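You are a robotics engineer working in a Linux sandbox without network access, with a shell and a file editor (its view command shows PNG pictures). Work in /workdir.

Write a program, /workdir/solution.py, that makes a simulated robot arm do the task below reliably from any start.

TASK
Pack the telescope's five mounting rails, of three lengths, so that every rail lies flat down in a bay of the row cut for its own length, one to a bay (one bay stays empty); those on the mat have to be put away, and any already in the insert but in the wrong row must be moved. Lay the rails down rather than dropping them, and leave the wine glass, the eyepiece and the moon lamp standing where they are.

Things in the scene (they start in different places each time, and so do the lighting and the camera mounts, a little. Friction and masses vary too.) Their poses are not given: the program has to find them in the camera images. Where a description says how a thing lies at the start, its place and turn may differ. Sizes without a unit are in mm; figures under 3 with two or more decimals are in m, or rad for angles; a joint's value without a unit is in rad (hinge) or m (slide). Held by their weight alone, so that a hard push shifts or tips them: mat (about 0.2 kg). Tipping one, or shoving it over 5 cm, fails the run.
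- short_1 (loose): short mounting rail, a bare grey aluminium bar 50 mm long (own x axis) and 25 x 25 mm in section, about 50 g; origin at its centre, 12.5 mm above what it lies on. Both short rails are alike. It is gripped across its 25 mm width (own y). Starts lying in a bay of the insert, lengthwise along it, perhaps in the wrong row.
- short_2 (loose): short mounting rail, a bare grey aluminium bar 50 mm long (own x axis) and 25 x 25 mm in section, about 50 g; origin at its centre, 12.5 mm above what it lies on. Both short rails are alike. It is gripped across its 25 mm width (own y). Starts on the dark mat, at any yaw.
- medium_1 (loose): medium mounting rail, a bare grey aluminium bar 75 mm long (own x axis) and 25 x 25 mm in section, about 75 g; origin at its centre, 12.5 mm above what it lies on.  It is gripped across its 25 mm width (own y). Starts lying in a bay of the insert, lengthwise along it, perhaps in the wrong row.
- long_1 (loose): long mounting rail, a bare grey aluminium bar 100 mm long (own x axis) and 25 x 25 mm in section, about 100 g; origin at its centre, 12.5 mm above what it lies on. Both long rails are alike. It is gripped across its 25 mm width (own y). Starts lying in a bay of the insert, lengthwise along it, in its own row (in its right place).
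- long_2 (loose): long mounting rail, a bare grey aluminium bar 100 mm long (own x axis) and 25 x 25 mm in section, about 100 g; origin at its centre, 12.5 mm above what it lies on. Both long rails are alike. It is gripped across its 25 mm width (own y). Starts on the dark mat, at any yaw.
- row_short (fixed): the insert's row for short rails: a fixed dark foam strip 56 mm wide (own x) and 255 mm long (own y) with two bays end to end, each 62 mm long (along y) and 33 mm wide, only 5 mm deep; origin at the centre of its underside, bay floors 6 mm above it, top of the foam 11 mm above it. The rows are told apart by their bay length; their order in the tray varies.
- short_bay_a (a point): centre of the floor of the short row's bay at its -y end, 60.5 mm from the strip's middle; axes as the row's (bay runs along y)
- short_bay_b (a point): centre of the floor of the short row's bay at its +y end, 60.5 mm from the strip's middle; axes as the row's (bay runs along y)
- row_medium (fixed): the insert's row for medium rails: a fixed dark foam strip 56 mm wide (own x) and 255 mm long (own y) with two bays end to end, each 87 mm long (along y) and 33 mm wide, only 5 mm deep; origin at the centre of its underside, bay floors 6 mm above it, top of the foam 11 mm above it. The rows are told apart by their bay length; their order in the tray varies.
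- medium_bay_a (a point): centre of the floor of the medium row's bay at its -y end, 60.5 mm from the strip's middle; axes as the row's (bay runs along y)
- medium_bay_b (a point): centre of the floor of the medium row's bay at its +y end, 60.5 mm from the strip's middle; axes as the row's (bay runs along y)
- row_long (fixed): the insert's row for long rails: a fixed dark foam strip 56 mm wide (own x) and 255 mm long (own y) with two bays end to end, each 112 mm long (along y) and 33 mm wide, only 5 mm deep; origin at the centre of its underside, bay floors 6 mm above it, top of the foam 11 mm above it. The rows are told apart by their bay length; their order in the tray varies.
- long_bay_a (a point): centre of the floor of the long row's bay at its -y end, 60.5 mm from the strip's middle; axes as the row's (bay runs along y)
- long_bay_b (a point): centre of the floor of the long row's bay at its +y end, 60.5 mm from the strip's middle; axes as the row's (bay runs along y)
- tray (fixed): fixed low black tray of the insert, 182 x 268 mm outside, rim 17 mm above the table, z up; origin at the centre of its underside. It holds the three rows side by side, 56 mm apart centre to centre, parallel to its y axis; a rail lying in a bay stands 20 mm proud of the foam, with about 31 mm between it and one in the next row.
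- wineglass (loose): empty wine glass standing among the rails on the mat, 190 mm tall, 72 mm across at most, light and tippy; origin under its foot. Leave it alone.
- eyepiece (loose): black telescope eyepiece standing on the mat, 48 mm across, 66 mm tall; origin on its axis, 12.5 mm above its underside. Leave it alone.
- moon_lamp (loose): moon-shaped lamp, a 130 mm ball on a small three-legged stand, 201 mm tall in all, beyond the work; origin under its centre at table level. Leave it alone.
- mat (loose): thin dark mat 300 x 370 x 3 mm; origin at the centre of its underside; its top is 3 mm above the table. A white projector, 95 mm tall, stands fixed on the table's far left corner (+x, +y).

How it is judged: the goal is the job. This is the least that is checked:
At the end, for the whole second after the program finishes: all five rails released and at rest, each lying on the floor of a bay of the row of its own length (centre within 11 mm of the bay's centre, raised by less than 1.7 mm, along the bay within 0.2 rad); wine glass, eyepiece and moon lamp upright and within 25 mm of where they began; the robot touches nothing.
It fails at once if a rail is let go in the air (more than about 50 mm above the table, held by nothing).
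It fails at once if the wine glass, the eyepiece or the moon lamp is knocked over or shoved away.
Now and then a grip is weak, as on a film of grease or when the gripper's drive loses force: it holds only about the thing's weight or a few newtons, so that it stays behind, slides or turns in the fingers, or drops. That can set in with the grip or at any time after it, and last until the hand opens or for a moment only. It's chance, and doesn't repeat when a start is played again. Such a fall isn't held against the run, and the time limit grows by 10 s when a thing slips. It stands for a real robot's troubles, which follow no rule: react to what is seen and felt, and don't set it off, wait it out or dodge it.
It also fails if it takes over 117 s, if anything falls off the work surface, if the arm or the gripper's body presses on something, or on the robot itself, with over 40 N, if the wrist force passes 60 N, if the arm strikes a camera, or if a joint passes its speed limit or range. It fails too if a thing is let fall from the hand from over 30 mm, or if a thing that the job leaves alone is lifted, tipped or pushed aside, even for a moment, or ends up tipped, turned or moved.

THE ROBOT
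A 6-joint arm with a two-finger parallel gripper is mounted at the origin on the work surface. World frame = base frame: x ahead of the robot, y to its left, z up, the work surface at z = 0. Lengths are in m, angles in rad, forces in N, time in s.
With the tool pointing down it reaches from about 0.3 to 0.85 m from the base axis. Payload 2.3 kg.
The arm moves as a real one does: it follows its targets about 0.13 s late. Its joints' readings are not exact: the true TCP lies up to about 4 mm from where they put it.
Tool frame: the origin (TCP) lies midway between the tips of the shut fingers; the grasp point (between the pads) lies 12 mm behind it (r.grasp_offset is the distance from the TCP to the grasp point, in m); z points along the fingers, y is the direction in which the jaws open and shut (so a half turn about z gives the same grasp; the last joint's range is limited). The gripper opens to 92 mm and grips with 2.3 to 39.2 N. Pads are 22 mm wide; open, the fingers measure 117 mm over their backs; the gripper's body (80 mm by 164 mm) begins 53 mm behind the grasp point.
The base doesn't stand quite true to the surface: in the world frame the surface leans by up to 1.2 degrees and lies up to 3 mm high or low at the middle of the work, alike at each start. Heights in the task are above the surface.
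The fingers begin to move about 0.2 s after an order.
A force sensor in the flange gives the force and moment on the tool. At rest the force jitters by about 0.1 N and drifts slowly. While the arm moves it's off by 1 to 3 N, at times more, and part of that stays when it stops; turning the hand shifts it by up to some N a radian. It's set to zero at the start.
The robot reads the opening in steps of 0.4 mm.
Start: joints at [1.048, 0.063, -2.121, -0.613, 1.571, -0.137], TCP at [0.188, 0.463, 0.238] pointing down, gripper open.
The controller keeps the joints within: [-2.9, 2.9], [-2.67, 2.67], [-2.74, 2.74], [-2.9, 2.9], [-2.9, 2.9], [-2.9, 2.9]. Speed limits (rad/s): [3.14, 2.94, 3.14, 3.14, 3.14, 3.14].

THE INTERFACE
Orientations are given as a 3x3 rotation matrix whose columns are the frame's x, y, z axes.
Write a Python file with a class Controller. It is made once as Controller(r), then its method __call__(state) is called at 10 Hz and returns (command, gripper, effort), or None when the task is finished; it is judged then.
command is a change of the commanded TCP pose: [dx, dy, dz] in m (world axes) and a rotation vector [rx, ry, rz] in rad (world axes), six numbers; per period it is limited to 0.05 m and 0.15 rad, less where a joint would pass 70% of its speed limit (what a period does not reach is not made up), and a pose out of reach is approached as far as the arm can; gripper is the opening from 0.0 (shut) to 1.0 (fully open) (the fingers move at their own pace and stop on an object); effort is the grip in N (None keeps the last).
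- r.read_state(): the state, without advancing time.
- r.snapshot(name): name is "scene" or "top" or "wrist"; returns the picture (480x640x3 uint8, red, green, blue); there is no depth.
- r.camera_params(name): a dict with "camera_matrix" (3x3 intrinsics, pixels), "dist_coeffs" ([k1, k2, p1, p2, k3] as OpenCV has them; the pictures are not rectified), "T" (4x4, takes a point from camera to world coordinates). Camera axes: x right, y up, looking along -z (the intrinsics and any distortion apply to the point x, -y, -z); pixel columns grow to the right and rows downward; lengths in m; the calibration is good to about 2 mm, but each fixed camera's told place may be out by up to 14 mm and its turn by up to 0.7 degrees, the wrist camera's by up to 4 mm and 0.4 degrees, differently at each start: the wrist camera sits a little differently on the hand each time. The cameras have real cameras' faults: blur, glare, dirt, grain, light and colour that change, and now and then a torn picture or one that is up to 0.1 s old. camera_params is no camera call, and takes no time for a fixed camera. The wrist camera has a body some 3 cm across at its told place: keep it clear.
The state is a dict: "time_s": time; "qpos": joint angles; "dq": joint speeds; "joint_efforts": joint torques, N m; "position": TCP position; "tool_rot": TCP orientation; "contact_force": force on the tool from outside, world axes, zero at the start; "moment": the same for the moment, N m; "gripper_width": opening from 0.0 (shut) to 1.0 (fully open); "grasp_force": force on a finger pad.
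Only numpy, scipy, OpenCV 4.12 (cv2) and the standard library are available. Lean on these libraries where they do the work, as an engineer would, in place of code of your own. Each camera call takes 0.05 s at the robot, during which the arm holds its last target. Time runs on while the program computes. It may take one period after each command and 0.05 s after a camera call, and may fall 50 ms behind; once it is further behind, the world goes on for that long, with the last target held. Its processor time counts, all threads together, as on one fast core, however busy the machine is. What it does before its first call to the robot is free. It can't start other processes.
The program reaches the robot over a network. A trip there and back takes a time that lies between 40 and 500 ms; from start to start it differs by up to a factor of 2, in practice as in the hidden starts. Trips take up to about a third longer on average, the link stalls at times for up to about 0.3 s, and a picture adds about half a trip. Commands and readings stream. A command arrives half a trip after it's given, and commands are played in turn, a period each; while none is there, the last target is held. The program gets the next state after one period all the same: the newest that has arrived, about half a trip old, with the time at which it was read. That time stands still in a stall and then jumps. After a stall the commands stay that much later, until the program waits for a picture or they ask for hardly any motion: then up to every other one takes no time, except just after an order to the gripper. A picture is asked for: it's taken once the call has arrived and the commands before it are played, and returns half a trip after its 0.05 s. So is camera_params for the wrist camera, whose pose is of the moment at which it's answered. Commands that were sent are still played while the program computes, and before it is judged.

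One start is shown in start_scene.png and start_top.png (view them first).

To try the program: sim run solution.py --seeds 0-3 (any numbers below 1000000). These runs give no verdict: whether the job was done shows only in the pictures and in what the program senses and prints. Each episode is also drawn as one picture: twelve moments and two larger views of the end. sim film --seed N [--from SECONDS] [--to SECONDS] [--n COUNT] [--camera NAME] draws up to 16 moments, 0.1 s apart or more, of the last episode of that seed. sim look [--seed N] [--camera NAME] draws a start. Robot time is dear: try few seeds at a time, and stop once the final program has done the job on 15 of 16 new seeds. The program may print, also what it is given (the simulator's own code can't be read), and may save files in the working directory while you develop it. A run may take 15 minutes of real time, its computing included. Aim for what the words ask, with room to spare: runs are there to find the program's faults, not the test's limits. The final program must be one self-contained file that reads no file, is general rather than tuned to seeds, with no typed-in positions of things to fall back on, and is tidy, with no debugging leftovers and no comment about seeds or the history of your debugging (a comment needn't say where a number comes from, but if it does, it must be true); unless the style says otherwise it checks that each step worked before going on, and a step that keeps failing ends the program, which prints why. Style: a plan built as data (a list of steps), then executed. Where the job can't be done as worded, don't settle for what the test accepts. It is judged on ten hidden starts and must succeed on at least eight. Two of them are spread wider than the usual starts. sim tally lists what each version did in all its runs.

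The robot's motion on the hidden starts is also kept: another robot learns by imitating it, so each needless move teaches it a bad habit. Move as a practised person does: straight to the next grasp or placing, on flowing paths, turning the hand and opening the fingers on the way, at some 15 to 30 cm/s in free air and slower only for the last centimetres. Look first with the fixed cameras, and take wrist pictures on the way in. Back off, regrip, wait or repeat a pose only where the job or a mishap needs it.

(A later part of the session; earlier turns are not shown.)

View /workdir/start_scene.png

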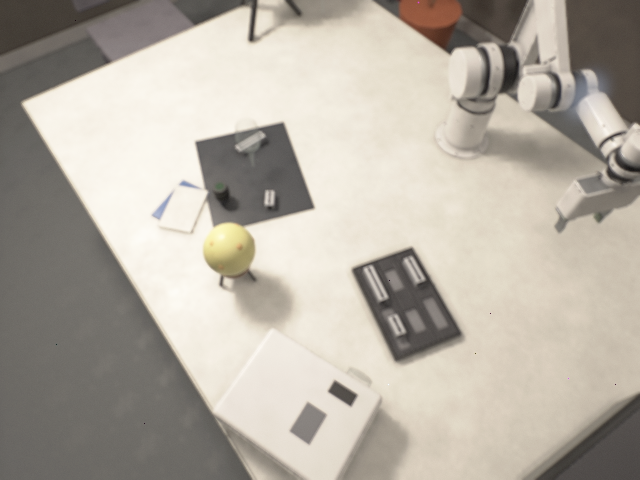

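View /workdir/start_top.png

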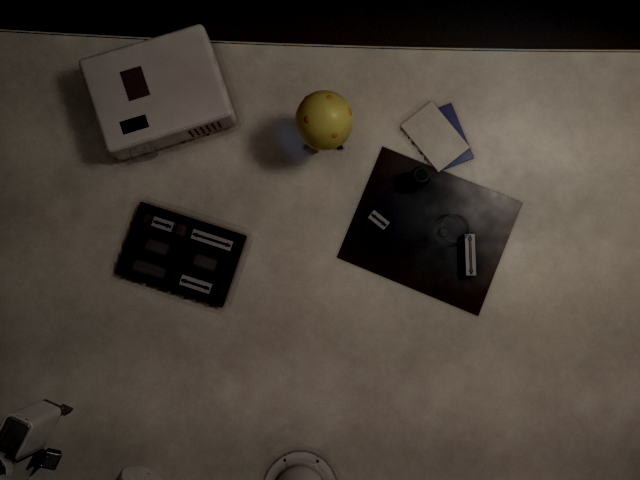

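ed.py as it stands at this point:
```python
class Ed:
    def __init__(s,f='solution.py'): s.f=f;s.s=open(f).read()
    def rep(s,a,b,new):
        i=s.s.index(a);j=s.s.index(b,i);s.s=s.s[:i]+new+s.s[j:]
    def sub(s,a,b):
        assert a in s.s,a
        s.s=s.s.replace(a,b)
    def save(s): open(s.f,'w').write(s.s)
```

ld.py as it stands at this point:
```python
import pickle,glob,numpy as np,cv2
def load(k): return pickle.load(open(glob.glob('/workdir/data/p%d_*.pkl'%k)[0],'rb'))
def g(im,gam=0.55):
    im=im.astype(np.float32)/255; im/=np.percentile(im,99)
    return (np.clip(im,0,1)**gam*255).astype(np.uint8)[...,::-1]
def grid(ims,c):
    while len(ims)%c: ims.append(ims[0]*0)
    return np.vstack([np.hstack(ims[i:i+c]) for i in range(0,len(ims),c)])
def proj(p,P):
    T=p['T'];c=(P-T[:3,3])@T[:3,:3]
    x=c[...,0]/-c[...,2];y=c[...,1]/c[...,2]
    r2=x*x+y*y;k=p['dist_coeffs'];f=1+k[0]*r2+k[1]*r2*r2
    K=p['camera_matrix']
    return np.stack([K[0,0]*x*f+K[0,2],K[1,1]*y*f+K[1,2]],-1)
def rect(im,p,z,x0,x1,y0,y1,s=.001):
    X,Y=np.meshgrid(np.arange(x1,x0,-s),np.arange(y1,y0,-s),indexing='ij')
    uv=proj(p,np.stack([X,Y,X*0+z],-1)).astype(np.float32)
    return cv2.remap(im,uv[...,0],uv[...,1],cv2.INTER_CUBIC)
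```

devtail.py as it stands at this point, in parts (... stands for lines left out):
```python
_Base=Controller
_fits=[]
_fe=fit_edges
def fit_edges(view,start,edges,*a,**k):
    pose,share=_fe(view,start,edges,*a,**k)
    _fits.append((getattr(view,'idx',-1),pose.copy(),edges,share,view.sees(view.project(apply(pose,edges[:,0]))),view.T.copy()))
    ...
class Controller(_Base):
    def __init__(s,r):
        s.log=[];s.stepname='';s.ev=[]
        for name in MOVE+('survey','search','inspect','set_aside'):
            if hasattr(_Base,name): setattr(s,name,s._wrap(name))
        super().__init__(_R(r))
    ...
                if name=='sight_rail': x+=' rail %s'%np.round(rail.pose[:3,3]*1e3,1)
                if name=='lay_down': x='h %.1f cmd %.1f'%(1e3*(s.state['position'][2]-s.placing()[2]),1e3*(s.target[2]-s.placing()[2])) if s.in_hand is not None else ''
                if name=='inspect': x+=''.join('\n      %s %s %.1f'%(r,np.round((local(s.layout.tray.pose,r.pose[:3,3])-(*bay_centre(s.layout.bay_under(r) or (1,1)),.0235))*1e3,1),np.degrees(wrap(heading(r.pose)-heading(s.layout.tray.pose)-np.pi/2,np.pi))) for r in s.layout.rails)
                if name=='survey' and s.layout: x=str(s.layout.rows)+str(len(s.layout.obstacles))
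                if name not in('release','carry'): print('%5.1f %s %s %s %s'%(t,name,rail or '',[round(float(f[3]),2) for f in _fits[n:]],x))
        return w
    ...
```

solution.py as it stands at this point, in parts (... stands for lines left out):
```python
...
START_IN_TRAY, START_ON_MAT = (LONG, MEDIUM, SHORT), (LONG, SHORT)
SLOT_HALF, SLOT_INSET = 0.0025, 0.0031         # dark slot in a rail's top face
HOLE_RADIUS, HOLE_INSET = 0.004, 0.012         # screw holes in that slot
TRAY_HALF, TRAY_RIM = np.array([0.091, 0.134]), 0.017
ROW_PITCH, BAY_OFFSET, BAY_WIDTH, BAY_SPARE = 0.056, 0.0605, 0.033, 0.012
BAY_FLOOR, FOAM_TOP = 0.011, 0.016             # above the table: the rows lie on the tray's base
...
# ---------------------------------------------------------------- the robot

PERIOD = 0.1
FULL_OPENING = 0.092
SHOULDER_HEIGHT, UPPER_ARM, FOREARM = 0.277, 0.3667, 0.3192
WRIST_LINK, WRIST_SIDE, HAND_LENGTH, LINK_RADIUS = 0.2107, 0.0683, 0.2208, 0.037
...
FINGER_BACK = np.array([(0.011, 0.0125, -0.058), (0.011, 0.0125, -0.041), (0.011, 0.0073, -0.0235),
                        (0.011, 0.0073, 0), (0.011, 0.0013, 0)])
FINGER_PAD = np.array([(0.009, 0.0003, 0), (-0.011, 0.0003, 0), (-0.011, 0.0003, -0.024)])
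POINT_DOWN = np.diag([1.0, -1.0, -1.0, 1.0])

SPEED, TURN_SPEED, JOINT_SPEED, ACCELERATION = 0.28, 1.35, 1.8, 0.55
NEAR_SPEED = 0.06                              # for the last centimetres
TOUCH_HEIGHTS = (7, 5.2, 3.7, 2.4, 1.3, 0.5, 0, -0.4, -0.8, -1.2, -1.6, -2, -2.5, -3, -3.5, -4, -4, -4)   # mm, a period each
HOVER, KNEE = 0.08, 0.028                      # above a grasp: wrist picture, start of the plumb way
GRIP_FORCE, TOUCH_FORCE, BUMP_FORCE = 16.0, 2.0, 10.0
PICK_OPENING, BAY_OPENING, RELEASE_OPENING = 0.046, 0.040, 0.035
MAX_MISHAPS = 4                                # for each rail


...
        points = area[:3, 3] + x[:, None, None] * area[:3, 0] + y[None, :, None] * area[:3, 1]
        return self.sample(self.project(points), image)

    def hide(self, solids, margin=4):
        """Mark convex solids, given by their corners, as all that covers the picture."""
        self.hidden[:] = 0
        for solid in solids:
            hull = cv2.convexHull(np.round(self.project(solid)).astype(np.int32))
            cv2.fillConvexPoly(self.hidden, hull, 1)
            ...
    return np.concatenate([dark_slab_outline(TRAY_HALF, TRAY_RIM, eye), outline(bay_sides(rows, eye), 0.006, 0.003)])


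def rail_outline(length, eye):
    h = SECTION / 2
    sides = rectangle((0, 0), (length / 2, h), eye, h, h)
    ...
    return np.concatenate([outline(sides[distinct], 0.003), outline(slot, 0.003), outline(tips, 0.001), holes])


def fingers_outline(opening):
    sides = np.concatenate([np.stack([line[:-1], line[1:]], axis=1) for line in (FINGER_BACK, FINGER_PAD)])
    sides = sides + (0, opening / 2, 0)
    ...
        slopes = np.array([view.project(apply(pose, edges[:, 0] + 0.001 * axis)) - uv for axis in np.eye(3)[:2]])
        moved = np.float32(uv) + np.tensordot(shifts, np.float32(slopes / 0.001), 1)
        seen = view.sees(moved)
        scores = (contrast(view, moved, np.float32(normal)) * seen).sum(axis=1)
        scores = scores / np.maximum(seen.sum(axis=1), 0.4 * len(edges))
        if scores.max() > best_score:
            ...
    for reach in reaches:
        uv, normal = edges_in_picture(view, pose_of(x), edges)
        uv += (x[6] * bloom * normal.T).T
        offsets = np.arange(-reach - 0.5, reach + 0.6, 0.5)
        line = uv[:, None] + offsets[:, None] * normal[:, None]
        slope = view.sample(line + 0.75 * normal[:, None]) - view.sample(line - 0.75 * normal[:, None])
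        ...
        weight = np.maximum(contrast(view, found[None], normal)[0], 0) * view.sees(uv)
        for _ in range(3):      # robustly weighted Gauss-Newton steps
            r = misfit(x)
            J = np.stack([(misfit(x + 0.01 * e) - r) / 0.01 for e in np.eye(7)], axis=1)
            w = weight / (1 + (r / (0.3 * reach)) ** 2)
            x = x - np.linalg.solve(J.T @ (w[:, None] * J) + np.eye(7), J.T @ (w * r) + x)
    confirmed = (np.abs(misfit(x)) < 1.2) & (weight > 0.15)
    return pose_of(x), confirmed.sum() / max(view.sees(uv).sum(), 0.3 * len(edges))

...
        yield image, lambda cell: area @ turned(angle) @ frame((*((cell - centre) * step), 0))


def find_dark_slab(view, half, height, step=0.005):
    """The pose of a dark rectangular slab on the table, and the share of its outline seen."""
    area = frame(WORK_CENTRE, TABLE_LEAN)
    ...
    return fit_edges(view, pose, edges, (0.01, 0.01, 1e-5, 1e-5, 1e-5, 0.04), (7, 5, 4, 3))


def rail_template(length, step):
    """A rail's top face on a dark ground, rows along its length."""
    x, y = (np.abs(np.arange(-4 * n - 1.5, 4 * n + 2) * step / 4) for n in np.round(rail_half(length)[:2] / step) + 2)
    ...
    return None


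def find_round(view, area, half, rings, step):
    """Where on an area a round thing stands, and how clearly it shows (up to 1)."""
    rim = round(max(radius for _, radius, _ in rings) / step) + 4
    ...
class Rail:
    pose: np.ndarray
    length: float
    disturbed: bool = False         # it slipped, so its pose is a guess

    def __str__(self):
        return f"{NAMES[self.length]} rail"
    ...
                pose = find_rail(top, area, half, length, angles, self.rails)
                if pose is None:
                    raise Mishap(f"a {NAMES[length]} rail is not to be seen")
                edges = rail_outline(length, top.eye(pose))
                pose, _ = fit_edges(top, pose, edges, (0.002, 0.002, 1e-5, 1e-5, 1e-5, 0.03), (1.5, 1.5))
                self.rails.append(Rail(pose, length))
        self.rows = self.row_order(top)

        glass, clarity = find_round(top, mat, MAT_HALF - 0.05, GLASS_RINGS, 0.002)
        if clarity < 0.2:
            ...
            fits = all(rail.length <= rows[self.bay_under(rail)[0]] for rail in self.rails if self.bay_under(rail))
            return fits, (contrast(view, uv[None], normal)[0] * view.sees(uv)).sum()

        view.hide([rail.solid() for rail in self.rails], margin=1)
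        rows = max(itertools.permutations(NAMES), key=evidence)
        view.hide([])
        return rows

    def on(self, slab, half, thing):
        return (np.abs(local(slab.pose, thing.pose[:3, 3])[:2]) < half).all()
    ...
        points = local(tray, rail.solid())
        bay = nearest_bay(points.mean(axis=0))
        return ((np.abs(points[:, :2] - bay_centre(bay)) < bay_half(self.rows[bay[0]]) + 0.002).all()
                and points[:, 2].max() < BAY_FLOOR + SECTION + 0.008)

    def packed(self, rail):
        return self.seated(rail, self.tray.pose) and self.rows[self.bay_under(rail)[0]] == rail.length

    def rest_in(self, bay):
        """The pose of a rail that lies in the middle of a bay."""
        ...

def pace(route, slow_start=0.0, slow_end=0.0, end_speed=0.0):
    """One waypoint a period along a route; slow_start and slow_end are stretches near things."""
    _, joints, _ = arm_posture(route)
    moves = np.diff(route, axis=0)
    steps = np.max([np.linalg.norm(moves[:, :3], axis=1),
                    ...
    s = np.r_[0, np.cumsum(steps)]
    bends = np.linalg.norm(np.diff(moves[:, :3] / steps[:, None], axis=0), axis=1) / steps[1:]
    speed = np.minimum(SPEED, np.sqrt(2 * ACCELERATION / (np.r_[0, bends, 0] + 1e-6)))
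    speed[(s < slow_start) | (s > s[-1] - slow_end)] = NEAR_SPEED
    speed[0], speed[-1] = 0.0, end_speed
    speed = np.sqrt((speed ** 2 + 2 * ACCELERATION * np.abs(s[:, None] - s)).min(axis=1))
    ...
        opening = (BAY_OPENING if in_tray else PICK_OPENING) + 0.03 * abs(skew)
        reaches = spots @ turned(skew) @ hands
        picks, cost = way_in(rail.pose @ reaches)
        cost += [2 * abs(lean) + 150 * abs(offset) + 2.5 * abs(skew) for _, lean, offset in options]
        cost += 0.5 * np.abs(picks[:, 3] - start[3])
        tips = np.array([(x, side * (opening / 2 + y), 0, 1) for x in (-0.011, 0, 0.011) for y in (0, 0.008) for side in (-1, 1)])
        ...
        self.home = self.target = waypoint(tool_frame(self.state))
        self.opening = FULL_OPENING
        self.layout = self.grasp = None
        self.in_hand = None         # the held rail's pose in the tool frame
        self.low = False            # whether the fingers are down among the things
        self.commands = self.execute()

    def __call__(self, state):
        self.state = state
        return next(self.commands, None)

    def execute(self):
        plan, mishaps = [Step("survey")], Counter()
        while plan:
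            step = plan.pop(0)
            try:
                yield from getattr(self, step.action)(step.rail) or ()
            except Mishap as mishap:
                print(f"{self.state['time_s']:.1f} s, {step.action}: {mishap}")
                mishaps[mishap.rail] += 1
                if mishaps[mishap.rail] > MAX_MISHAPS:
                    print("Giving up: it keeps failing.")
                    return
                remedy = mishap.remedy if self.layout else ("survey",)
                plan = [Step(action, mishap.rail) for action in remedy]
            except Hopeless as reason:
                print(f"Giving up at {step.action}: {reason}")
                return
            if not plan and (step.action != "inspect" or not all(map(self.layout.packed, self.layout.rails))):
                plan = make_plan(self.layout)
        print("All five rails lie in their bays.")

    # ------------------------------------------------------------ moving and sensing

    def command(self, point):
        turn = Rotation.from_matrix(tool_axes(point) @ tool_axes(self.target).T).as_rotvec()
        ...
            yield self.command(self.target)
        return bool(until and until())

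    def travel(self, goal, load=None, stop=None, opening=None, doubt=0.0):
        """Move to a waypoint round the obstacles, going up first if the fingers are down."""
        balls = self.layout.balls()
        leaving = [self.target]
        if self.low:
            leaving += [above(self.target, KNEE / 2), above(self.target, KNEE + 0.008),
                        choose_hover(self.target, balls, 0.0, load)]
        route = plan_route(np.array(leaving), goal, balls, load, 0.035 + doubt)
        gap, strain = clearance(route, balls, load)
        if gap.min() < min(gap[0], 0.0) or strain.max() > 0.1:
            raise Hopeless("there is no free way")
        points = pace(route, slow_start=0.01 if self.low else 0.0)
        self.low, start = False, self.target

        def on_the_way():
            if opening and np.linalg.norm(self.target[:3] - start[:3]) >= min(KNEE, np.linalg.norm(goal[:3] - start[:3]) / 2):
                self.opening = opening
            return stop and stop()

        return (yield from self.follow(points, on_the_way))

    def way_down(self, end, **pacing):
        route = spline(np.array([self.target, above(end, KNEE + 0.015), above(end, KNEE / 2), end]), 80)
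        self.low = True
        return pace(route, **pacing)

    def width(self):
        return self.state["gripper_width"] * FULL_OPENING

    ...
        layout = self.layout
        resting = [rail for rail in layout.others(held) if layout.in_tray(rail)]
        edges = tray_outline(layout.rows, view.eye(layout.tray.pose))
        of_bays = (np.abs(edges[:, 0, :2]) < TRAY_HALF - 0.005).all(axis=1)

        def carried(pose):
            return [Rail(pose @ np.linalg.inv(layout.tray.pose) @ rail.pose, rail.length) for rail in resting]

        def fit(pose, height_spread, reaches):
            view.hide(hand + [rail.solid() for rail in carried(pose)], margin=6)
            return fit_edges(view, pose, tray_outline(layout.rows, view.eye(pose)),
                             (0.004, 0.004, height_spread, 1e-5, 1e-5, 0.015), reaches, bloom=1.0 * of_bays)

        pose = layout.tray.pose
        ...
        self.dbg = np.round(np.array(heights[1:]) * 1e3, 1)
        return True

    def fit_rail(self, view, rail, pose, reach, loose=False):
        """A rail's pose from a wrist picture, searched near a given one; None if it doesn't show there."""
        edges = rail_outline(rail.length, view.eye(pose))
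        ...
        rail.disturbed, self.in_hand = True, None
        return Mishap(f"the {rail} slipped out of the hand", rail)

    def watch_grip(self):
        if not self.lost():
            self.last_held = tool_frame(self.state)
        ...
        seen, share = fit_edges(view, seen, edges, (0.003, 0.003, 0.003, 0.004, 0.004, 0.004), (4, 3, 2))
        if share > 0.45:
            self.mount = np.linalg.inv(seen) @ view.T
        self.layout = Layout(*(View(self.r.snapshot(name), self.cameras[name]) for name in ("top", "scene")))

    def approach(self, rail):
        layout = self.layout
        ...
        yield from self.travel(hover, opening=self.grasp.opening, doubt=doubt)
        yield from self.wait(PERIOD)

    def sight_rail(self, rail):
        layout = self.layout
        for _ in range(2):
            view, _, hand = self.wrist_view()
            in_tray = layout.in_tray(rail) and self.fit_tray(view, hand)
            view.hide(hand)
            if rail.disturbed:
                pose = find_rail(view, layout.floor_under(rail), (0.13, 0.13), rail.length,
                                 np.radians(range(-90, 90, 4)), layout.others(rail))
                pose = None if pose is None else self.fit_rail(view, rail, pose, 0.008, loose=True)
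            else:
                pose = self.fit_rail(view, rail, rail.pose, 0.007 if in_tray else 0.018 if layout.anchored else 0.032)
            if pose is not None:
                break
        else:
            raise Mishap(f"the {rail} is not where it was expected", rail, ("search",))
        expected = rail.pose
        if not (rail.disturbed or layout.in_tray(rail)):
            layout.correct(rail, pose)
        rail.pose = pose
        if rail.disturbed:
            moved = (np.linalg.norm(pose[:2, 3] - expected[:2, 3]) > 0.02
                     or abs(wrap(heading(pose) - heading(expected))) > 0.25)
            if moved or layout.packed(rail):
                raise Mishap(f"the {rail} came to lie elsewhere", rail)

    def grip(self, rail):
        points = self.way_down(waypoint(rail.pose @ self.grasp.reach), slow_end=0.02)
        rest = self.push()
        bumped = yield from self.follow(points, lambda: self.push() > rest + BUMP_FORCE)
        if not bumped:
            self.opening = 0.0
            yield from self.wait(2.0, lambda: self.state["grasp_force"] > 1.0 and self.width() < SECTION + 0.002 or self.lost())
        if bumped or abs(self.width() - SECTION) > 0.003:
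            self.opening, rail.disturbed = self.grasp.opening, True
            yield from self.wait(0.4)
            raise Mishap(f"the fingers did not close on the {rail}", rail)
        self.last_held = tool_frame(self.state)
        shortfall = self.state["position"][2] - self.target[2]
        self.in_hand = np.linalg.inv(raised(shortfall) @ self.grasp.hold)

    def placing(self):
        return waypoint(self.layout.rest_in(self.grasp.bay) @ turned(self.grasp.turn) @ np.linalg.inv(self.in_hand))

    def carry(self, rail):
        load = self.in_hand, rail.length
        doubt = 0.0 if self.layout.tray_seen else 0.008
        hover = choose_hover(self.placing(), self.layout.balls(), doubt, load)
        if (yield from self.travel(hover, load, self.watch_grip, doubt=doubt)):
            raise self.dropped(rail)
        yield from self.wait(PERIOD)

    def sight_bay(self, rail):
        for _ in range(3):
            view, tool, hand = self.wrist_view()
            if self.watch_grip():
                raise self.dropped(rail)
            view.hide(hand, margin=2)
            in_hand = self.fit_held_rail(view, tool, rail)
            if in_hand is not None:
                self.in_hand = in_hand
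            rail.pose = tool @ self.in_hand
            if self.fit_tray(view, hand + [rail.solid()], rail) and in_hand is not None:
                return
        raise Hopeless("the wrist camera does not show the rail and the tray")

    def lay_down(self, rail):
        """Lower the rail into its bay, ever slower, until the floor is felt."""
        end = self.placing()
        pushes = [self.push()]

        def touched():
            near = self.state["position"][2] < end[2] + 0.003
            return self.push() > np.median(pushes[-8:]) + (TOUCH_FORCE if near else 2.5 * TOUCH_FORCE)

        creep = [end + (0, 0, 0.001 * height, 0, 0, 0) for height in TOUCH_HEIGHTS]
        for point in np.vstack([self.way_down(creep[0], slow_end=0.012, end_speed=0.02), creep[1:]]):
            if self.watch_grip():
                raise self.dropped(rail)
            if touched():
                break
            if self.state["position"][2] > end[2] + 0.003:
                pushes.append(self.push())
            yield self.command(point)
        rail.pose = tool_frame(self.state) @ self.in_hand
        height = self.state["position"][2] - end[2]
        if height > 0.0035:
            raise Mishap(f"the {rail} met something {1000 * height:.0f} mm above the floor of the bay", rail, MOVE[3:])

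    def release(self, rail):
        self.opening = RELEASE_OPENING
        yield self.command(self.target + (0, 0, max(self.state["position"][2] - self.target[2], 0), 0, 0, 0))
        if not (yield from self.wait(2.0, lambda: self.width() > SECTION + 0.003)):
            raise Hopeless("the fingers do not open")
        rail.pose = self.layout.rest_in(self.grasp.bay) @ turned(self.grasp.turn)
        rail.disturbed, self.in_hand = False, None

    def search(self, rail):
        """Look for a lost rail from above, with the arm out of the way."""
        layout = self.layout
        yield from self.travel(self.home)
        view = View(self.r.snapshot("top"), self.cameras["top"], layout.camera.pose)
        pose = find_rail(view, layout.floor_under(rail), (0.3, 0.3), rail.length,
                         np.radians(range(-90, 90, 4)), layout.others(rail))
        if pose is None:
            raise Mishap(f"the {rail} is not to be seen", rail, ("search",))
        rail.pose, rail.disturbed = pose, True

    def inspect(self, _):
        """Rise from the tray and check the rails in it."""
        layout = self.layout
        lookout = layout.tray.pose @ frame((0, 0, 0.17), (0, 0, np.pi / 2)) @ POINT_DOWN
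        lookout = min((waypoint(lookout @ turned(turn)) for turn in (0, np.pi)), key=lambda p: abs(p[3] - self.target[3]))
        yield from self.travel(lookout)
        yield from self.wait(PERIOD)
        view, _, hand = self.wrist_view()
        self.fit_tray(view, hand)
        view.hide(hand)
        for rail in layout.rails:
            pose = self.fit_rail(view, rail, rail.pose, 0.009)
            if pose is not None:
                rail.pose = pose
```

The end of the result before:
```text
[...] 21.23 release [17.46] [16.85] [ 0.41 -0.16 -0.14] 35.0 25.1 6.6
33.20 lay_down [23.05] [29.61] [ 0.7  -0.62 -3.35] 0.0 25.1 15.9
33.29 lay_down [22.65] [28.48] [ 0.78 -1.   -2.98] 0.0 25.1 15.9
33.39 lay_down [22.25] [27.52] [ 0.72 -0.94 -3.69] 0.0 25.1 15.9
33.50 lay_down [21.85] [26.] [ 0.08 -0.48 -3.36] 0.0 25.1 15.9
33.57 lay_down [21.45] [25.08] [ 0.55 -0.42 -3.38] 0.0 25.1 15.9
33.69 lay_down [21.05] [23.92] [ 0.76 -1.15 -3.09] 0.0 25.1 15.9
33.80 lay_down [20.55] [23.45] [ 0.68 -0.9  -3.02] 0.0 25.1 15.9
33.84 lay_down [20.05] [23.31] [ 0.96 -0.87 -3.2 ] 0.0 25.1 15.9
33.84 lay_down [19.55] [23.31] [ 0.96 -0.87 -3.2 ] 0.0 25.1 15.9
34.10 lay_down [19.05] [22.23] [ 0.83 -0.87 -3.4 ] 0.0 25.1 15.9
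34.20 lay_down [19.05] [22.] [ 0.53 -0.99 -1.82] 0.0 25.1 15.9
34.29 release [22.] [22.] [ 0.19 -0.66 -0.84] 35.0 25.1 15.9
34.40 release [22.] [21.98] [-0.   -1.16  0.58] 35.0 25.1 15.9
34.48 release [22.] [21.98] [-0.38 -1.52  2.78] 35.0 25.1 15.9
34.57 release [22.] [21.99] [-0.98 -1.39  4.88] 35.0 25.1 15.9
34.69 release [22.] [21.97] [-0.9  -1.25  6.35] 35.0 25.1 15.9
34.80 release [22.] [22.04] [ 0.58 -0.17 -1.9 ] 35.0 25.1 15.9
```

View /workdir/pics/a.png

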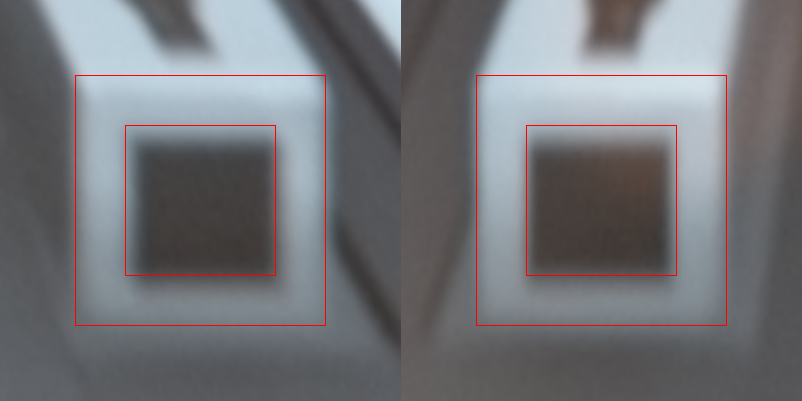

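```bash
cd /workdir; python3 - <<'E'
from ed import Ed
e=Ed();rep,sub=e.rep,e.sub
sub("TRAY_HALF, TRAY_RIM =","CORE_HALF = 0.0071                             # dark square on a rail's end faces\nTRAY_HALF, TRAY_RIM =")
sub("16.0, 2.0, 10.0","14.0, 2.0, 8.0")
sub("MAX_MISHAPS = 4 ","MAX_MISHAPS = 7 ")
sub("NEAR_SPEED = 0.06                              # for the last centimetres","NEAR_SPEED, WARY_SPEED = 0.06, 0.013           # for the last centimetres; the same by a fallen rail")
rep("def rail_outline(","def fingers_outline(",'''def rail_outline(rail, eye):
    """The edges of a rail seen from a point in its own frame."""
    h, half = SECTION / 2, rail.length / 2
    sides = rectangle((0, 0), (half, h), eye, h, h)
    distinct = [0, 2] + [i for i, s in ((1, 1), (3, -1)) if s * eye[1] - h < 0.06 * eye[2]]
    parts = [outline(sides[distinct], 0.003)]
    if rail.slot_up:
        x, end = half - HOLE_INSET - HOLE_RADIUS, half - SLOT_INSET
        parts.append(outline([[(-s * x, s * SLOT_HALF, h), (s * x, s * SLOT_HALF, h)] for s in (-1, 1)], 0.003))
        parts.append(outline([[(s * end, s * SLOT_HALF, h), (s * end, -s * SLOT_HALF, h)] for s in (-1, 1)], 0.001))
        parts.append([((s * (half - HOLE_INSET) + HOLE_RADIUS * np.cos(a), HOLE_RADIUS * np.sin(a), h),
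                       (np.sin(a), -np.cos(a), 0)) for s in (-1, 1) for a in np.radians([55, 90, 125, 235, 270, 305])])
    else:       # a plain face may be lighter or darker than what lies round it
        parts = [outline(sides, 0.003), outline(sides[:, ::-1], 0.003)]
    if abs(eye[0]) - half > 0.2 * np.linalg.norm(eye):
        s = np.sign(eye[0])
        ring = np.array([(s * (half + 0.0005), s * y * CORE_HALF, z * CORE_HALF) for y, z in ((1, 1), (1, -1), (-1, -1), (-1, 1))])
        parts.append(outline(np.stack([ring, np.roll(ring, -1, axis=0)], axis=1), 0.002))
    return np.concatenate(parts)


''')
sub("scores = (contrast(view, moved, np.float32(normal)) * seen).sum(axis=1)","scores = (np.maximum(contrast(view, moved, np.float32(normal)), 0) * seen).sum(axis=1)")
rep("def fit_edges(","        offsets = np.arange(-reach",'''def fit_edges(view, start, edges, spread, reaches, groups=(1,)):
    """Refine a pose on the picture's edges; spread is its prior uncertainty (3 shifts, 3 turns).
    Light and blur may also move the edges of each group by about a pixel toward one side.
    Returns the pose and the share of the visible outline that the picture confirms."""
    groups = np.array([np.broadcast_to(group, len(edges)) for group in groups], float).T

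    def pose_of(x):
        return start @ frame(*np.split(x[:6] * spread, 2))

    def misfit(x):
        return ((view.project(apply(pose_of(x), edges[:, 0])) - found) * normal).sum(axis=1) + groups @ x[6:]

    x, unit = np.zeros(6 + groups.shape[1]), np.eye(6 + groups.shape[1])
    for reach in reaches:
        uv, normal = edges_in_picture(view, pose_of(x), edges)
        uv += (groups @ x[6:])[:, None] * normal
''')
sub("for e in np.eye(7)], axis=1)","for e in unit], axis=1)");sub("J) + np.eye(7), J.T","J) + unit, J.T")
sub("confirmed = (np.abs(misfit(x)) < 1.2)","confirmed = (np.abs(misfit(x)) < 1.4)")
rep("def find_dark_slab(","def rail_template(",'''def rectangle_matches(view, area, area_half, half, step, strength):
    """For each turn, the best (score, pose) of a rectangle on an area. strength() rates the mean
    outward step in brightness, from -1 to 1, along one side."""
    a, b = np.round(half / step).astype(int)
    gap = 2 if step > 0.003 else 1
    for image, pose_at in turned_maps(view.plan_view(area, area_half, step), area, step, np.radians(range(-90, 90, 3))):
        score = 0
        for axis, reach, side in ((0, a, (2 * b + 1, 1)), (1, b, (1, 2 * a + 1))):
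            ahead, behind = np.roll(image, -gap, axis), np.roll(image, gap, axis)
            rise = cv2.blur((ahead - behind) / (np.abs(ahead - behind) + 2 + 0.1 * (ahead + behind)), side)
            score = score + strength(np.roll(rise, -reach, axis)) + strength(-np.roll(rise, reach, axis))
        _, top, _, cell = cv2.minMaxLoc(score)
        yield top / 4, pose_at(np.array(cell[::-1]))


def find_dark_slab(view, half, height):
    """The pose of a dark rectangular slab on the table, and the share of its outline seen."""
    matches = rectangle_matches(view, frame(WORK_CENTRE, TABLE_LEAN), WORK_HALF, half, 0.005, np.positive)
    _, pose = max(matches, key=lambda match: match[0])
    return fit_edges(view, pose, dark_slab_outline(half, height, view.eye(pose)), FLAT_SPREAD, (7, 5, 4, 3))


''')
sub("POINT_DOWN =","FLAT_SPREAD = (0.005, 0.005, 1e-5, 1e-5, 1e-5, 0.03)   # for a fit that only slides and turns a thing\nPOINT_DOWN =")
sub('''def find_round(''','''def find_plain_rail(view, area, half, length, others):
    """The same for a rail that shows a face without the slot, by its outline alone."""
    image = view.gray
    view.hide([other.solid() for other in others], margin=6, add=True)
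    view.gray = cv2.inpaint(np.uint8(image[::4, ::4]), view.hidden[::4, ::4], 2, cv2.INPAINT_TELEA)
    view.gray = np.where(view.hidden, cv2.resize(cv2.blur(np.float32(view.gray), (5, 5)), image.shape[::-1]), image)
    matches = rectangle_matches(view, area @ raised(SECTION), half, rail_half(length)[:2], 0.00156, lambda rise: np.abs(rise) ** 0.5)
    score, pose = max(matches, key=lambda match: match[0])
    view.gray = image
    return pose @ raised(-SECTION / 2) if score > 0.45 else None


def find_change(before, after, known):
    """The pixel at which two pictures from one place differ most, away from the known solids."""
    def detail(view):
        image = np.log(view.gray + 15)
        return image - cv2.GaussianBlur(image, (0, 0), 6)

    after.hide(known, margin=6)
    change = np.abs(detail(after) - detail(before)) * (1 - after.hidden)
    return cv2.GaussianBlur(change, (0, 0), 6)


def find_round(''')
rep("    def hide(self","        for solid in solids:",'''    def hide(self, solids, margin=4, add=False):
        """Mark convex solids, given by their corners, as what covers the picture."""
        self.hidden *= add
''')
sub("""    disturbed: bool = False         # it slipped, so its pose is a guess
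""","""    disturbed: bool = False         # it slipped or was not laid down well, so it may lie anyhow
    slot_up: bool = True
""")
sub("""                edges = rail_outline(length, top.eye(pose))
                pose, _ = fit_edges(top, pose, edges, (0.002, 0.002, 1e-5, 1e-5, 1e-5, 0.03), (1.5, 1.5))
                self.rails.append(Rail(pose, length))
        self.rows = self.row_order(top)
""","""                rail = Rail(pose, length)
                rail.pose, _ = fit_edges(top, pose, rail_outline(rail, top.eye(pose)), FLAT_SPREAD, (1.5, 1.5))
                self.rails.append(rail)
        top.hide([rail.solid() for rail in self.rails], margin=1)
        self.rows = self.row_order(top)
        edges = tray_outline(self.rows, top.eye(tray))
        self.tray.pose, _ = fit_edges(top, tray, edges, FLAT_SPREAD, (3, 2, 2), edge_groups(edges))
""")
sub("""        view.hide([rail.solid() for rail in self.rails], margin=1)
        rows = max(itertools.permutations(NAMES), key=evidence)
        view.hide([])
        return rows
""","""        self.dbg = sorted(map(evidence, itertools.permutations(NAMES)))[-2:]
        return max(itertools.permutations(NAMES), key=evidence)
""")
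sub("def rail_outline(",'''def edge_groups(edges):
    """The elements of a tray outline that belong to the bays, and those of the rim."""
    of_bays = (np.abs(edges[:, 0, :2]) < TRAY_HALF - 0.005).all(axis=1)
    return of_bays, ~of_bays


def rail_outline(''')
sub("        of_bays = (np.abs(edges[:, 0, :2]) < TRAY_HALF - 0.005).all(axis=1)\n\n        def carried","\n        def carried")
sub("reaches, bloom=1.0 * of_bays)","reaches, edge_groups(edges))")
sub("""        return self.seated(rail, self.tray.pose) and self.rows[self.bay_under(rail)[0]] == rail.length
""","""        return not rail.disturbed and self.in_tray(rail) and self.rows[self.bay_under(rail)[0]] == rail.length
""")
sub("points[:, 2].max() < BAY_FLOOR + SECTION + 0.008)","points[:, 2].mean() < BAY_FLOOR + SECTION / 2 + 0.004)")
sub("+ 2.5 * abs(skew) for","+ 2 * bool(skew) + 3 * abs(skew) for")
rep("def pace(","    _, joints, _","""def pace(route, slow_start=0.0, slow_end=0.0, near_speed=NEAR_SPEED, end_speed=0.0):
    \"\"\"One waypoint a period along a route; slow_start and slow_end are stretches near things.\"\"\"
""")
sub("(s > s[-1] - slow_end)] = NEAR_SPEED","(s > s[-1] - slow_end)] = near_speed")
sub("""        self.in_hand = None         # the held rail's pose in the tool frame
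        self.low = False            # whether the fingers are down among the things
""","""        self.first_view = None      # from above, before anything was moved
        self.vacated = []           # the solids of rails where they have lain
        self.gripped = None         # the held rail's pose in the tool frame as it was gripped,
        self.in_hand = None         # and as last seen
        self.last_held = None       # the tool's pose when the rail was last felt
        self.way_out = []           # waypoints back up from where the fingers went down
""")
rep("    def travel(","    def width(",'''    def travel(self, goal, load=None, stop=None, opening=None, doubt=0.0):
        """Move to a waypoint round the obstacles, going up first if the fingers are down."""
        balls, start = self.layout.balls(), self.target
        rising = [p for p in self.way_out if p[2] > start[2] + 0.005 and np.linalg.norm(p[:2] - start[:2]) < 0.12]
        route = plan_route(np.array([start, *rising]), goal, balls, load, 0.035 + doubt)
        gap, strain = clearance(route, balls, load)
        if gap.min() < min(gap[0], 0.0) or strain.max() > max(strain[0], 0.1):
            raise Hopeless("there is no free way")

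        def on_the_way():
            if opening and (len(rising) < 2 or self.target[2] > rising[-2][2]):
                self.opening = opening
            return stop and stop()

        stopped = yield from self.follow(pace(route, slow_start=0.01 if rising else 0.0), on_the_way)
        if not stopped:
            self.way_out = []
        return stopped

    def way_down(self, end, **pacing):
        self.way_out = [above(end, KNEE / 2), above(end, KNEE + 0.008), choose_hover(end, self.layout.balls(), 0.0)]
        return pace(spline(np.array([self.target, above(end, KNEE + 0.015), above(end, KNEE / 2), end]), 80), **pacing)

''')
rep("    def fit_rail(","    def watch_grip(",'''    def fit_rail(self, view, rail, pose, reach, askew=False):
        """A rail's pose from a wrist picture, searched near a given one; None if it doesn't show there.
        askew allows for one that lies on top of something."""
        starts = [pose @ turned(angle) for angle in (0, -0.03, 0.03)]
        if askew:
            starts = [start @ raised(z) for start in starts for z in (-0.008, 0, 0.008, 0.016, 0.025)]
        pose = slide_to_edges(view, starts, rail_outline(rail, view.eye(pose)), reach, 0.001 if reach < 0.015 else 0.0015)
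        spread = (0.003, 0.003, 0.008, 0.08, 0.12, 0.05) if askew else (0.003, 0.003, 0.004, 1e-5, 1e-5, 0.05)
        pose, share = fit_edges(view, pose, rail_outline(rail, view.eye(pose)), spread, (5, 4, 3, 2))
        return pose if share > (0.6 if rail.slot_up else 0.33) else None

    def fit_fallen_rail(self, view, hand, rail):
        """The pose of a rail that may lie anywhere in a wrist picture, on any side; None if it doesn't show."""
        layout = self.layout
        floor, others = layout.floor_under(rail), layout.others(rail)
        pose = find_rail(view, floor, (0.13, 0.13), rail.length, np.radians(range(-90, 90, 4)), others)
        rail.slot_up = pose is not None
        if pose is None:
            pose = find_plain_rail(view, floor, (0.1, 0.1), rail.length, others)
            view.hide(hand)
        if pose is None:
            return None
        found = Rail(pose, rail.length)
        rim = np.abs(local(layout.tray.pose, found.footprint())[:, :2]) < TRAY_HALF + 0.005
        if rim.all(axis=1).any() or not layout.room_for(rail, pose):
            pose = self.fit_rail(view, rail, pose, 0.008, askew=True)
            if pose is None or not layout.seated(Rail(pose, rail.length), layout.tray.pose):
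                return pose
            found.pose = pose
        return self.fit_rail(view, rail, layout.floor_under(found) @ raised(SECTION / 2), 0.012)

    def fit_held_rail(self, view, tool, rail):
        """The held rail's pose in the tool frame, even if it slid or turned; None if it doesn't show."""
        gripped = tool @ self.gripped
        edges = rail_outline(rail, view.eye(gripped))
        pads = local(gripped, apply(tool, (0, 0, -0.006)))
        jam = max(self.width() - SECTION - 0.0004, 0) / PAD_WIDTH      # how far it sits askew between the pads
        sure = 0.75 if rail.slot_up else 0.42

        def fit(pitches, drops, reach, pitch_spread):
            starts = [gripped @ frame(pads, (0, pitch, 0)) @ turned(yaw) @ frame((0, 0, -drop) - pads)
                      for pitch in pitches for drop in drops for yaw in {0, jam, -jam}]
            start = slide_to_edges(view, starts, edges, reach, 0.001)
            return fit_edges(view, start, edges, (0.003, 0.001, 0.003, 1e-5, pitch_spread, 0.003 + 0.3 * jam), (5, 3, 2))

        pose, share = fit([0], [0], (0.005, 0.001), 1e-5)
        rise = local(gripped, pose[:3, 3])[2]
        self.dbg2 = np.round(local(gripped, pose[:3, 3]) * 1e3, 1)
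        if -0.002 < rise < 0.005:       # it has not slid, and the height known from the grasp is the more exact
            pose = pose @ raised(-rise)
        if share < sure:
            slipped, better = fit(np.arange(-1.2, 1.21, 0.08), (-0.004, 0, 0.004, 0.008), (0.012, 0), 0.1)
            if better > share + 0.15:
                pose, share = slipped, better
        return np.linalg.inv(tool) @ pose if share > 0.6 * sure else None

    def dropped(self, rail):
        """Note where a rail that left the hand is likely to lie; returns the mishap."""
        rail.pose = self.last_held @ self.gripped
        rail.pose = self.layout.floor_under(rail) @ raised(SECTION / 2)
        rail.disturbed = True
        return Mishap(f"the {rail} slipped out of the hand", rail)

''')
sub("FULL_OPENING = 0.092","FULL_OPENING, PAD_WIDTH = 0.092, 0.022")
sub("""        self.layout = Layout(*(View(self.r.snapshot(name), self.cameras[name]) for name in ("top", "scene")))
""","""        self.first_view, scene = (View(self.r.snapshot(name), self.cameras[name]) for name in ("top", "scene"))
        self.layout = Layout(self.first_view, scene)
        self.starts = [self.first_view.project(rail.solid()) for rail in self.layout.rails]
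""")
rep("    def sight_rail(","    def placing(",'''    def sight_rail(self, rail):
        """Find the rail exactly, from above it."""
        layout = self.layout
        for _ in range(2):
            view, _, hand = self.wrist_view()
            tray_fits = layout.in_tray(rail) and self.fit_tray(view, hand)
            view.hide(hand)
            if rail.disturbed:
                pose = self.fit_fallen_rail(view, hand, rail)
            else:
                pose = self.fit_rail(view, rail, rail.pose, 0.007 if tray_fits else 0.018 if layout.anchored else 0.032)
            if pose is not None:
                break
        else:
            raise Mishap(f"the {rail} is not where it was expected", rail, ("search",))
        expected = rail.pose
        if not (rail.disturbed or layout.in_tray(rail)):
            layout.correct(rail, pose)
        if abs(wrap(heading(pose) - heading(expected))) > np.pi / 2:
            pose = pose @ turned(np.pi)
        rail.pose = pose
        if rail.disturbed:
            rail.disturbed = not layout.seated(rail, layout.tray.pose)
            if layout.packed(rail):
                raise Mishap(f"the {rail} fell into a bay of its row", rail)
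            if np.linalg.norm(pose[:2, 3] - expected[:2, 3]) > 0.03 or abs(wrap(heading(pose) - heading(expected))) > 0.4:
                raise Mishap(f"the {rail} came to lie elsewhere", rail)
            self.grasp = choose_grasp(layout, rail, self.target)
            self.opening = self.grasp.opening
            if abs(waypoint(pose @ self.grasp.reach)[3] - self.target[3]) > 0.6:
                raise Mishap(f"the {rail} has to be taken from another side", rail)

    def grip(self, rail):
        wary = rail.disturbed and self.layout.on(self.layout.tray, TRAY_HALF + 0.06, rail) or not rail.slot_up
        points = self.way_down(waypoint(rail.pose @ self.grasp.reach), slow_end=0.018,
                               near_speed=WARY_SPEED if wary else NEAR_SPEED)
        rest = self.push()
        bumped = yield from self.follow(points, lambda: self.push() > rest + BUMP_FORCE)
        if not bumped:
            self.opening = 0.0
            yield from self.wait(2.0, lambda: self.lost() or (
                self.state["grasp_force"] > 0.3 and self.width() < SECTION + 0.004 and self.state["time_s"] > 0))
        if bumped or abs(self.width() - SECTION) > 0.004:
            self.opening, rail.disturbed = self.grasp.opening, True
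            yield from self.wait(0.0 if bumped else 0.4)
            raise Mishap(f"the fingers did not close on the {rail}", rail)
        self.last_held = tool_frame(self.state)
        shortfall = self.state["position"][2] - self.target[2]
        self.gripped = self.in_hand = np.linalg.inv(raised(shortfall) @ self.grasp.hold)

''')
sub(' and self.state["time_s"] > 0','')
rep("    def sight_bay(","    def lay_down(",'''    def sight_bay(self, rail):
        """Find the bay exactly, and how the rail sits in the hand."""
        for _ in range(2):
            view, tool, hand = self.wrist_view()
            if self.watch_grip():
                raise self.dropped(rail)
            view.hide(hand, margin=2)
            in_hand = self.fit_held_rail(view, tool, rail)
            self.in_hand = self.gripped if in_hand is None else in_hand
            rail.pose = tool @ self.in_hand
            if self.fit_tray(view, hand + [rail.solid()], rail) and in_hand is not None:
                break
        if not self.layout.tray_seen:
            raise Mishap("the wrist camera does not show the tray", rail, MOVE[4:])
        gap, strain = clearance(self.placing()[None], self.layout.balls())
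        if gap < 0.003 or strain > 0.1 or abs(self.placing()[4]) > 0.9:
            self.in_hand = self.gripped     # the hand cannot make up for the slip; the floor has to level the rail

''')
rep("    def lay_down(","    def search(",'''    def lay_down(self, rail):
        """Lower the rail into its bay, ever slower, until the floor is felt."""
        end, width, pushes = self.placing(), self.width(), [self.push()]
        creep = [end + (0, 0, 0.001 * height, 0, 0, 0) for height in TOUCH_HEIGHTS]
        for point in np.vstack([self.way_down(creep[0], slow_end=0.012, end_speed=0.02), creep[1:]]):
            if self.watch_grip():
                raise self.dropped(rail)
            height = self.state["position"][2] - end[2]
            if self.push() > np.median(pushes[-8:]) + TOUCH_FORCE * (1 if height < 0.003 else 2.5):
                break
            if height > 0.003:
                pushes.append(self.push())
            if height > 0.008 and self.width() < width - 0.001:
                raise Mishap(f"the {rail} turned between the fingers", rail, MOVE[3:])
            yield self.command(point)
        if height > 0.0035:
            self.snags[rail] += 1
            remedy = MOVE[3:] if self.snags[rail] % 2 else ("let_go",)
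            raise Mishap(f"the {rail} met something {1000 * height:.0f} mm above the floor of the bay", rail, remedy)

    def release(self, rail):
        self.opening = RELEASE_OPENING
        yield self.command(self.target + (0, 0, max(self.state["position"][2] - self.target[2], 0), 0, 0, 0))
        if not (yield from self.wait(2.0, lambda: self.width() > SECTION + 0.004)):
            raise Hopeless("the fingers do not open")
        rail.pose, rail.disturbed = self.layout.rest_in(self.grasp.bay) @ turned(self.grasp.turn), False

    def let_go(self, rail):
        """Release a rail where it touches down, to take it anew."""
        yield from self.release(rail)
        rail.disturbed = True

''')
sub("        self.way_out = []           #","        self.snags = Counter()      # how often each rail failed to go down into its bay\n        self.way_out = []           #")
i=e.s.index("    def search(")
e.s=e.s[:i]+'''    def search(self, rail):
        """Look for a lost rail from above, with the arm out of the way."""
        layout = self.layout
        yield from self.travel(self.home)
        view = View(self.r.snapshot("top"), self.cameras["top"], layout.camera.pose)
        floor, others = layout.floor_under(rail), layout.others(rail)
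        pose = find_rail(view, floor, (0.3, 0.3), rail.length, np.radians(range(-90, 90, 4)), others)
        if pose is None:
            known = [other.solid() for other in others] + [apply(layout.camera.pose, solid) for solid in self.start_places]
            change = view.plan_view(floor @ raised(SECTION), (0.25, 0.25), 0.004, find_change(self.first_view, view, known))
            _, _, _, cell = cv2.minMaxLoc(change)
            spot = floor @ frame((*((cell[::-1] - (np.array(change.shape) - 1) / 2) * 0.004), 0))
            pose = find_plain_rail(view, spot, (0.075, 0.075), rail.length, others)
            pose = spot @ raised(SECTION / 2) if pose is None else pose
        rail.pose, rail.disturbed = pose, True

    def inspect(self, _):
        """Rise from the tray and check that every rail is down in its bay."""
        layout = self.layout
        lookout = layout.tray.pose @ frame((0, 0, 0.16), (0, 0, np.pi / 2)) @ POINT_DOWN
        lookouts = waypoint(np.array([lookout, lookout @ turned(np.pi)]))
        cost = hazard(lookouts, layout.balls()) + np.abs(lookouts[:, 3] - self.target[3])
        yield from self.travel(lookouts[cost.argmin()])
        yield from self.wait(PERIOD)
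        doubtful = list(layout.rails)
        for _ in range(3):
            view, _, hand = self.wrist_view()
            self.fit_tray(view, hand)
            view.hide(hand)
            for rail in list(doubtful):
                pose = self.fit_rail(view, rail, rail.pose, 0.009)
                if pose is not None and layout.seated(Rail(pose, rail.length), layout.tray.pose):
                    rail.pose = pose
                    doubtful.remove(rail)
            if not doubtful:
                return
        doubtful[0].disturbed = True
        raise Mishap(f"the {doubtful[0]} does not lie flat in its bay", doubtful[0])
'''
sub("        self.starts = [self.first_view.project(rail.solid()) for rail in self.layout.rails]\n","        self.start_places = [local(self.first_view.T, rail.solid()) for rail in self.layout.rails]\n")
sub("        self.vacated = []           # the solids of rails where they have lain\n","        self.start_places = []      # the rails' corners then, in that camera's frame\n")
rep("    def execute(","    # ------------------------------------------------------------ moving",'''    def execute(self):
        plan, mishaps = [Step("survey")], Counter()
        while True:
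            plan = plan or make_plan(self.layout)
            step = plan.pop(0)
            try:
                yield from getattr(self, step.action)(step.rail) or ()
            except Mishap as mishap:
                print(f"{self.state['time_s']:.1f} s, {step.action}: {mishap}")
                mishaps[mishap.rail] += 1
                if mishaps[mishap.rail] > MAX_MISHAPS:
                    print("Giving up: it keeps failing.")
                    return
                plan = [Step(action, mishap.rail) for action in (mishap.remedy if self.layout else ["survey"])]
            except Hopeless as reason:
                print(f"Giving up at {step.action}: {reason}")
                return
            else:
                if step.action == "inspect":
                    print("All five rails lie in their bays.")
                    return

''')
e.save()
t=Ed('devtail.py');t.sub("'set_aside'","'let_go'");t.sub("str(len(s.layout.obstacles))","str(len(s.layout.obstacles))+str(np.round(s.layout.dbg,1).ravel())");t.save()
E
python3 t4.py | grep -v "off 0 lean 0 skew 0.00.*zmax 0.[12]. 0.1[012]"; python3 - <<'E'
from solution import *
import ld
for k in range(14):
  d=ld.load(k)
  for j in(0,1):
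    L=Layout(View(d['top'][j],d['top_p']),View(d['scene'][j],d['scene_p']));print(k,np.round(L.dbg,1).ravel(),[np.round((local(L.tray.pose,r.pose[:3,3])[:2]-bay_centre(L.bay_under(r)))*1e3,1).tolist() for r in L.rails[:3]])
E
```

```text
ik err [0.    0.001 0.002 0.002 0.    0.   ]
0 0.40 (0.05, 0.1, 0.075) 3 [('l', True), ('m', True), ('s', False), ('l', np.False_), ('s', np.False_)]
    short rail off 2 lean 20 skew 0.00 yaw 1.8>0.9>1.8 hov [-0.012 -0.014  0.08 ] gaps 39/0.00 46/0.00 36/0.00 181/0.00 zmax 0.12 0.10 T 36 31 cpu 0.05 0.08
1 0.37 (0.075, 0.05, 0.1) 3 [('l', True), ('m', False), ('s', False), ('l', np.False_), ('s', np.False_)]
2 0.37 (0.1, 0.05, 0.075) 2 [('l', True), ('m', True), ('s', False), ('l', np.False_), ('s', np.False_)]
    short rail off -3 lean -30 skew 0.68 yaw 1.3>-3.0>-1.8 hov [0.029 0.006 0.08 ] gaps 46/0.00 31/0.00 31/0.00 114/0.00 zmax 0.13 0.13 T 41 21 cpu 0.04 0.00
3 0.38 (0.1, 0.075, 0.05) 3 [('l', True), ('m', True), ('s', False), ('l', np.False_), ('s', np.False_)]
    short rail off 1 lean 10 skew 0.00 yaw 1.6>-0.3>-1.5 hov [-0.009  0.004  0.08 ] gaps 72/0.00 39/0.00 39/0.00 82/0.00 zmax 0.12 0.12 T 24 19 cpu 0.05 0.00
4 0.37 (0.05, 0.1, 0.075) 3 [('l', True), ('m', True), ('s', False), ('l', np.False_), ('s', np.False_)]
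    long rail off -4 lean -40 skew -0.48 yaw 1.3>1.5>1.3 hov [-0.004 -0.042  0.08 ] gaps 36/0.00 31/0.00 28/0.00 34/0.00 zmax 0.18 0.12 T 31 38 cpu 0.05 0.08
5 0.37 (0.075, 0.05, 0.1) 3 [('l', True), ('m', False), ('s', False), ('l', np.False_), ('s', np.False_)]
6 0.37 (0.1, 0.05, 0.075) 3 [('l', True), ('m', True), ('s', False), ('l', np.False_), ('s', np.False_)]
    long rail off -1 lean -10 skew 0.00 yaw 1.5>-0.8>-1.6 hov [ 0.006 -0.006  0.08 ] gaps 38/0.00 27/0.00 27/0.00 189/0.00 zmax 0.15 0.11 T 28 33 cpu 0.05 0.08
7 0.37 (0.1, 0.075, 0.05) 3 [('l', True), ('m', True), ('s', False), ('l', np.False_), ('s', np.False_)]
    long rail off -3 lean -30 skew 0.00 yaw 1.4>-1.3>-1.7 hov [ 0.007 -0.028  0.08 ] gaps 40/0.00 33/0.00 28/0.00 157/0.00 zmax 0.12 0.13 T 33 33 cpu 0.05 0.08
8 0.37 (0.1, 0.05, 0.075) 2 [('l', True), ('m', True), ('s', False), ('l', np.False_), ('s', np.False_)]
    long rail off 2 lean 20 skew 0.00 yaw 1.7>-0.3>-1.4 hov [-0.018  0.007  0.08 ] gaps 42/0.00 26/0.00 21/0.00 325/0.00 zmax 0.12 0.10 T 25 26 cpu 0.04 0.00
9 0.37 (0.05, 0.075, 0.1) 3 [('l', True), ('m', False), ('s', False), ('l', np.False_), ('s', np.False_)]
    short rail off 4 lean 40 skew 0.00 yaw 1.7>0.6>1.7 hov [-0.037 -0.023  0.08 ] gaps 34/0.00 39/0.00 35/0.00 167/0.00 zmax 0.14 0.11 T 33 31 cpu 0.05 0.08
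10 0.37 (0.1, 0.05, 0.075) 3 [('l', True), ('m', False), ('s', False), ('l', np.False_), ('s', np.False_)]
    short rail off 4 lean 40 skew -0.48 yaw 1.3>0.8>1.4 hov [-0.032 -0.029  0.08 ] gaps 34/0.00 32/0.00 32/0.00 75/0.00 zmax 0.12 0.10 T 25 27 cpu 0.05 0.08
11 0.38 (0.075, 0.1, 0.05) 3 [('l', True), ('m', True), ('s', False), ('l', np.False_), ('s', np.False_)]
    short rail off -4 lean -40 skew 0.48 yaw 1.3>0.5>1.3 hov [0.038 0.021 0.08 ] gaps 52/0.00 29/0.00 28/0.00 180/0.00 zmax 0.13 0.11 T 24 21 cpu 0.05 0.00
12 0.37 (0.05, 0.1, 0.075) 3 [('l', True), ('m', True), ('s', False), ('l', np.False_), ('s', np.False_)]
    short rail off 1 lean 10 skew 0.00 yaw 1.4>2.0>1.4 hov [-0.004  0.009  0.08 ] gaps 40/0.00 31/0.00 27/0.00 329/0.00 zmax 0.12 0.10 T 28 24 cpu 0.05 0.00
    long rail off 2 lean 20 skew 0.00 yaw 1.4>0.5>1.4 hov [-0.017 -0.008  0.08 ] gaps 40/0.00 30/0.00 25/0.00 312/0.00 zmax 0.18 0.31 T 34 41 cpu 0.05 0.08
13 0.37 (0.05, 0.075, 0.1) 3 [('l', True), ('m', False), ('s', False), ('l', np.False_), ('s', np.False_)]
0 [ 0.  23.8  1.  67.4] [[-1.1, -1.7], [0.2, -0.1], [-0.5, 11.2]]
0 [ 0.  24.   1.  68.4] [[-1.1, -1.7], [0.2, -0.1], [-0.6, 11.2]]
1 [ 1.   7.2  1.  47.5] [[-1.6, 1.5], [-4.0, 7.1], [-2.2, 2.4]]
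1 [ 1.   7.3  1.  47.5] [[-1.5, 1.7], [-4.0, 7.1], [-2.1, 2.4]]
2 [  0.   37.6   1.  108.3] [[0.5, 0.5], [0.6, 1.2], [-0.3, 11.4]]
2 [  0.   39.2   1.  108.4] [[0.5, 0.4], [0.6, 1.2], [-0.3, 11.3]]
3 [ 0.  16.4  1.  25.4] [[3.4, 4.2], [2.9, 2.9], [4.5, -1.5]]
3 [ 0.  17.7  1.  25.4] [[3.3, 4.3], [2.9, 2.9], [4.5, -1.5]]
4 [ 0.  27.4  1.  84.9] [[1.6, -1.3], [-0.8, 0.5], [1.8, 3.3]]
4 [ 0.  25.8  1.  86. ] [[1.6, -1.3], [-0.8, 0.5], [1.8, 3.3]]
5 [  1.  -21.8   1.   39.9] [[-0.7, 2.3], [-2.0, 9.6], [0.1, 1.3]]
5 [  1.  -22.1   1.   39.9] [[-0.7, 2.3], [-2.0, 9.6], [0.1, 1.3]]
6 [ 0.  26.6  1.  93.6] [[-1.4, 2.3], [-0.5, 0.2], [-1.7, -7.4]]
6 [ 0.  32.4  1.  94.5] [[-1.2, 2.1], [-0.2, 0.3], [-1.6, -7.6]]
7 [ 0.  21.2  1.  48.6] [[1.8, 4.1], [1.1, 1.0], [2.1, -10.3]]
7 [ 0.  21.7  1.  48.9] [[1.7, 4.1], [1.1, 1.0], [2.1, -10.3]]
8 [ 0.  26.6  1.  53.2] [[-1.2, -1.8], [-1.4, -3.2], [-2.4, -4.9]]
8 [ 0.  22.3  1.  37.8] [[-2.4, -2.3], [-2.5, -3.7], [-3.5, -5.3]]
9 [ 1.  20.3  1.  76. ] [[1.0, -0.7], [1.4, 12.2], [0.1, 0.6]]
9 [ 1.  17.5  1.  75. ] [[1.0, -0.5], [1.4, 12.3], [0.1, 0.7]]
10 [ 1.  -6.9  1.  66.4] [[-2.5, 2.5], [-2.8, 11.4], [-1.7, 0.9]]
10 [ 1.  -6.9  1.  66.1] [[-2.5, 2.6], [-2.7, 11.4], [-1.7, 0.8]]
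11 [ 0.  30.3  1.  81.2] [[0.5, -0.7], [-0.8, -0.7], [-0.5, -1.3]]
11 [ 0.  29.5  1.  82.9] [[0.4, -0.7], [-0.9, -0.7], [-0.6, -1.4]]
12 [ 0.  29.6  1.  67.2] [[2.3, -2.8], [0.4, -1.0], [2.4, 9.1]]
12 [ 0.  30.1  1.  67.4] [[2.3, -2.8], [0.4, -1.0], [2.4, 9.1]]
13 [  1.  -23.7   1.   19.5] [[1.5, 3.8], [1.6, 6.0], [-0.1, 4.1]]
13 [  1.  -21.3   1.   17.6] [[1.5, 3.7], [1.6, 5.8], [-0.1, 3.7]]
```

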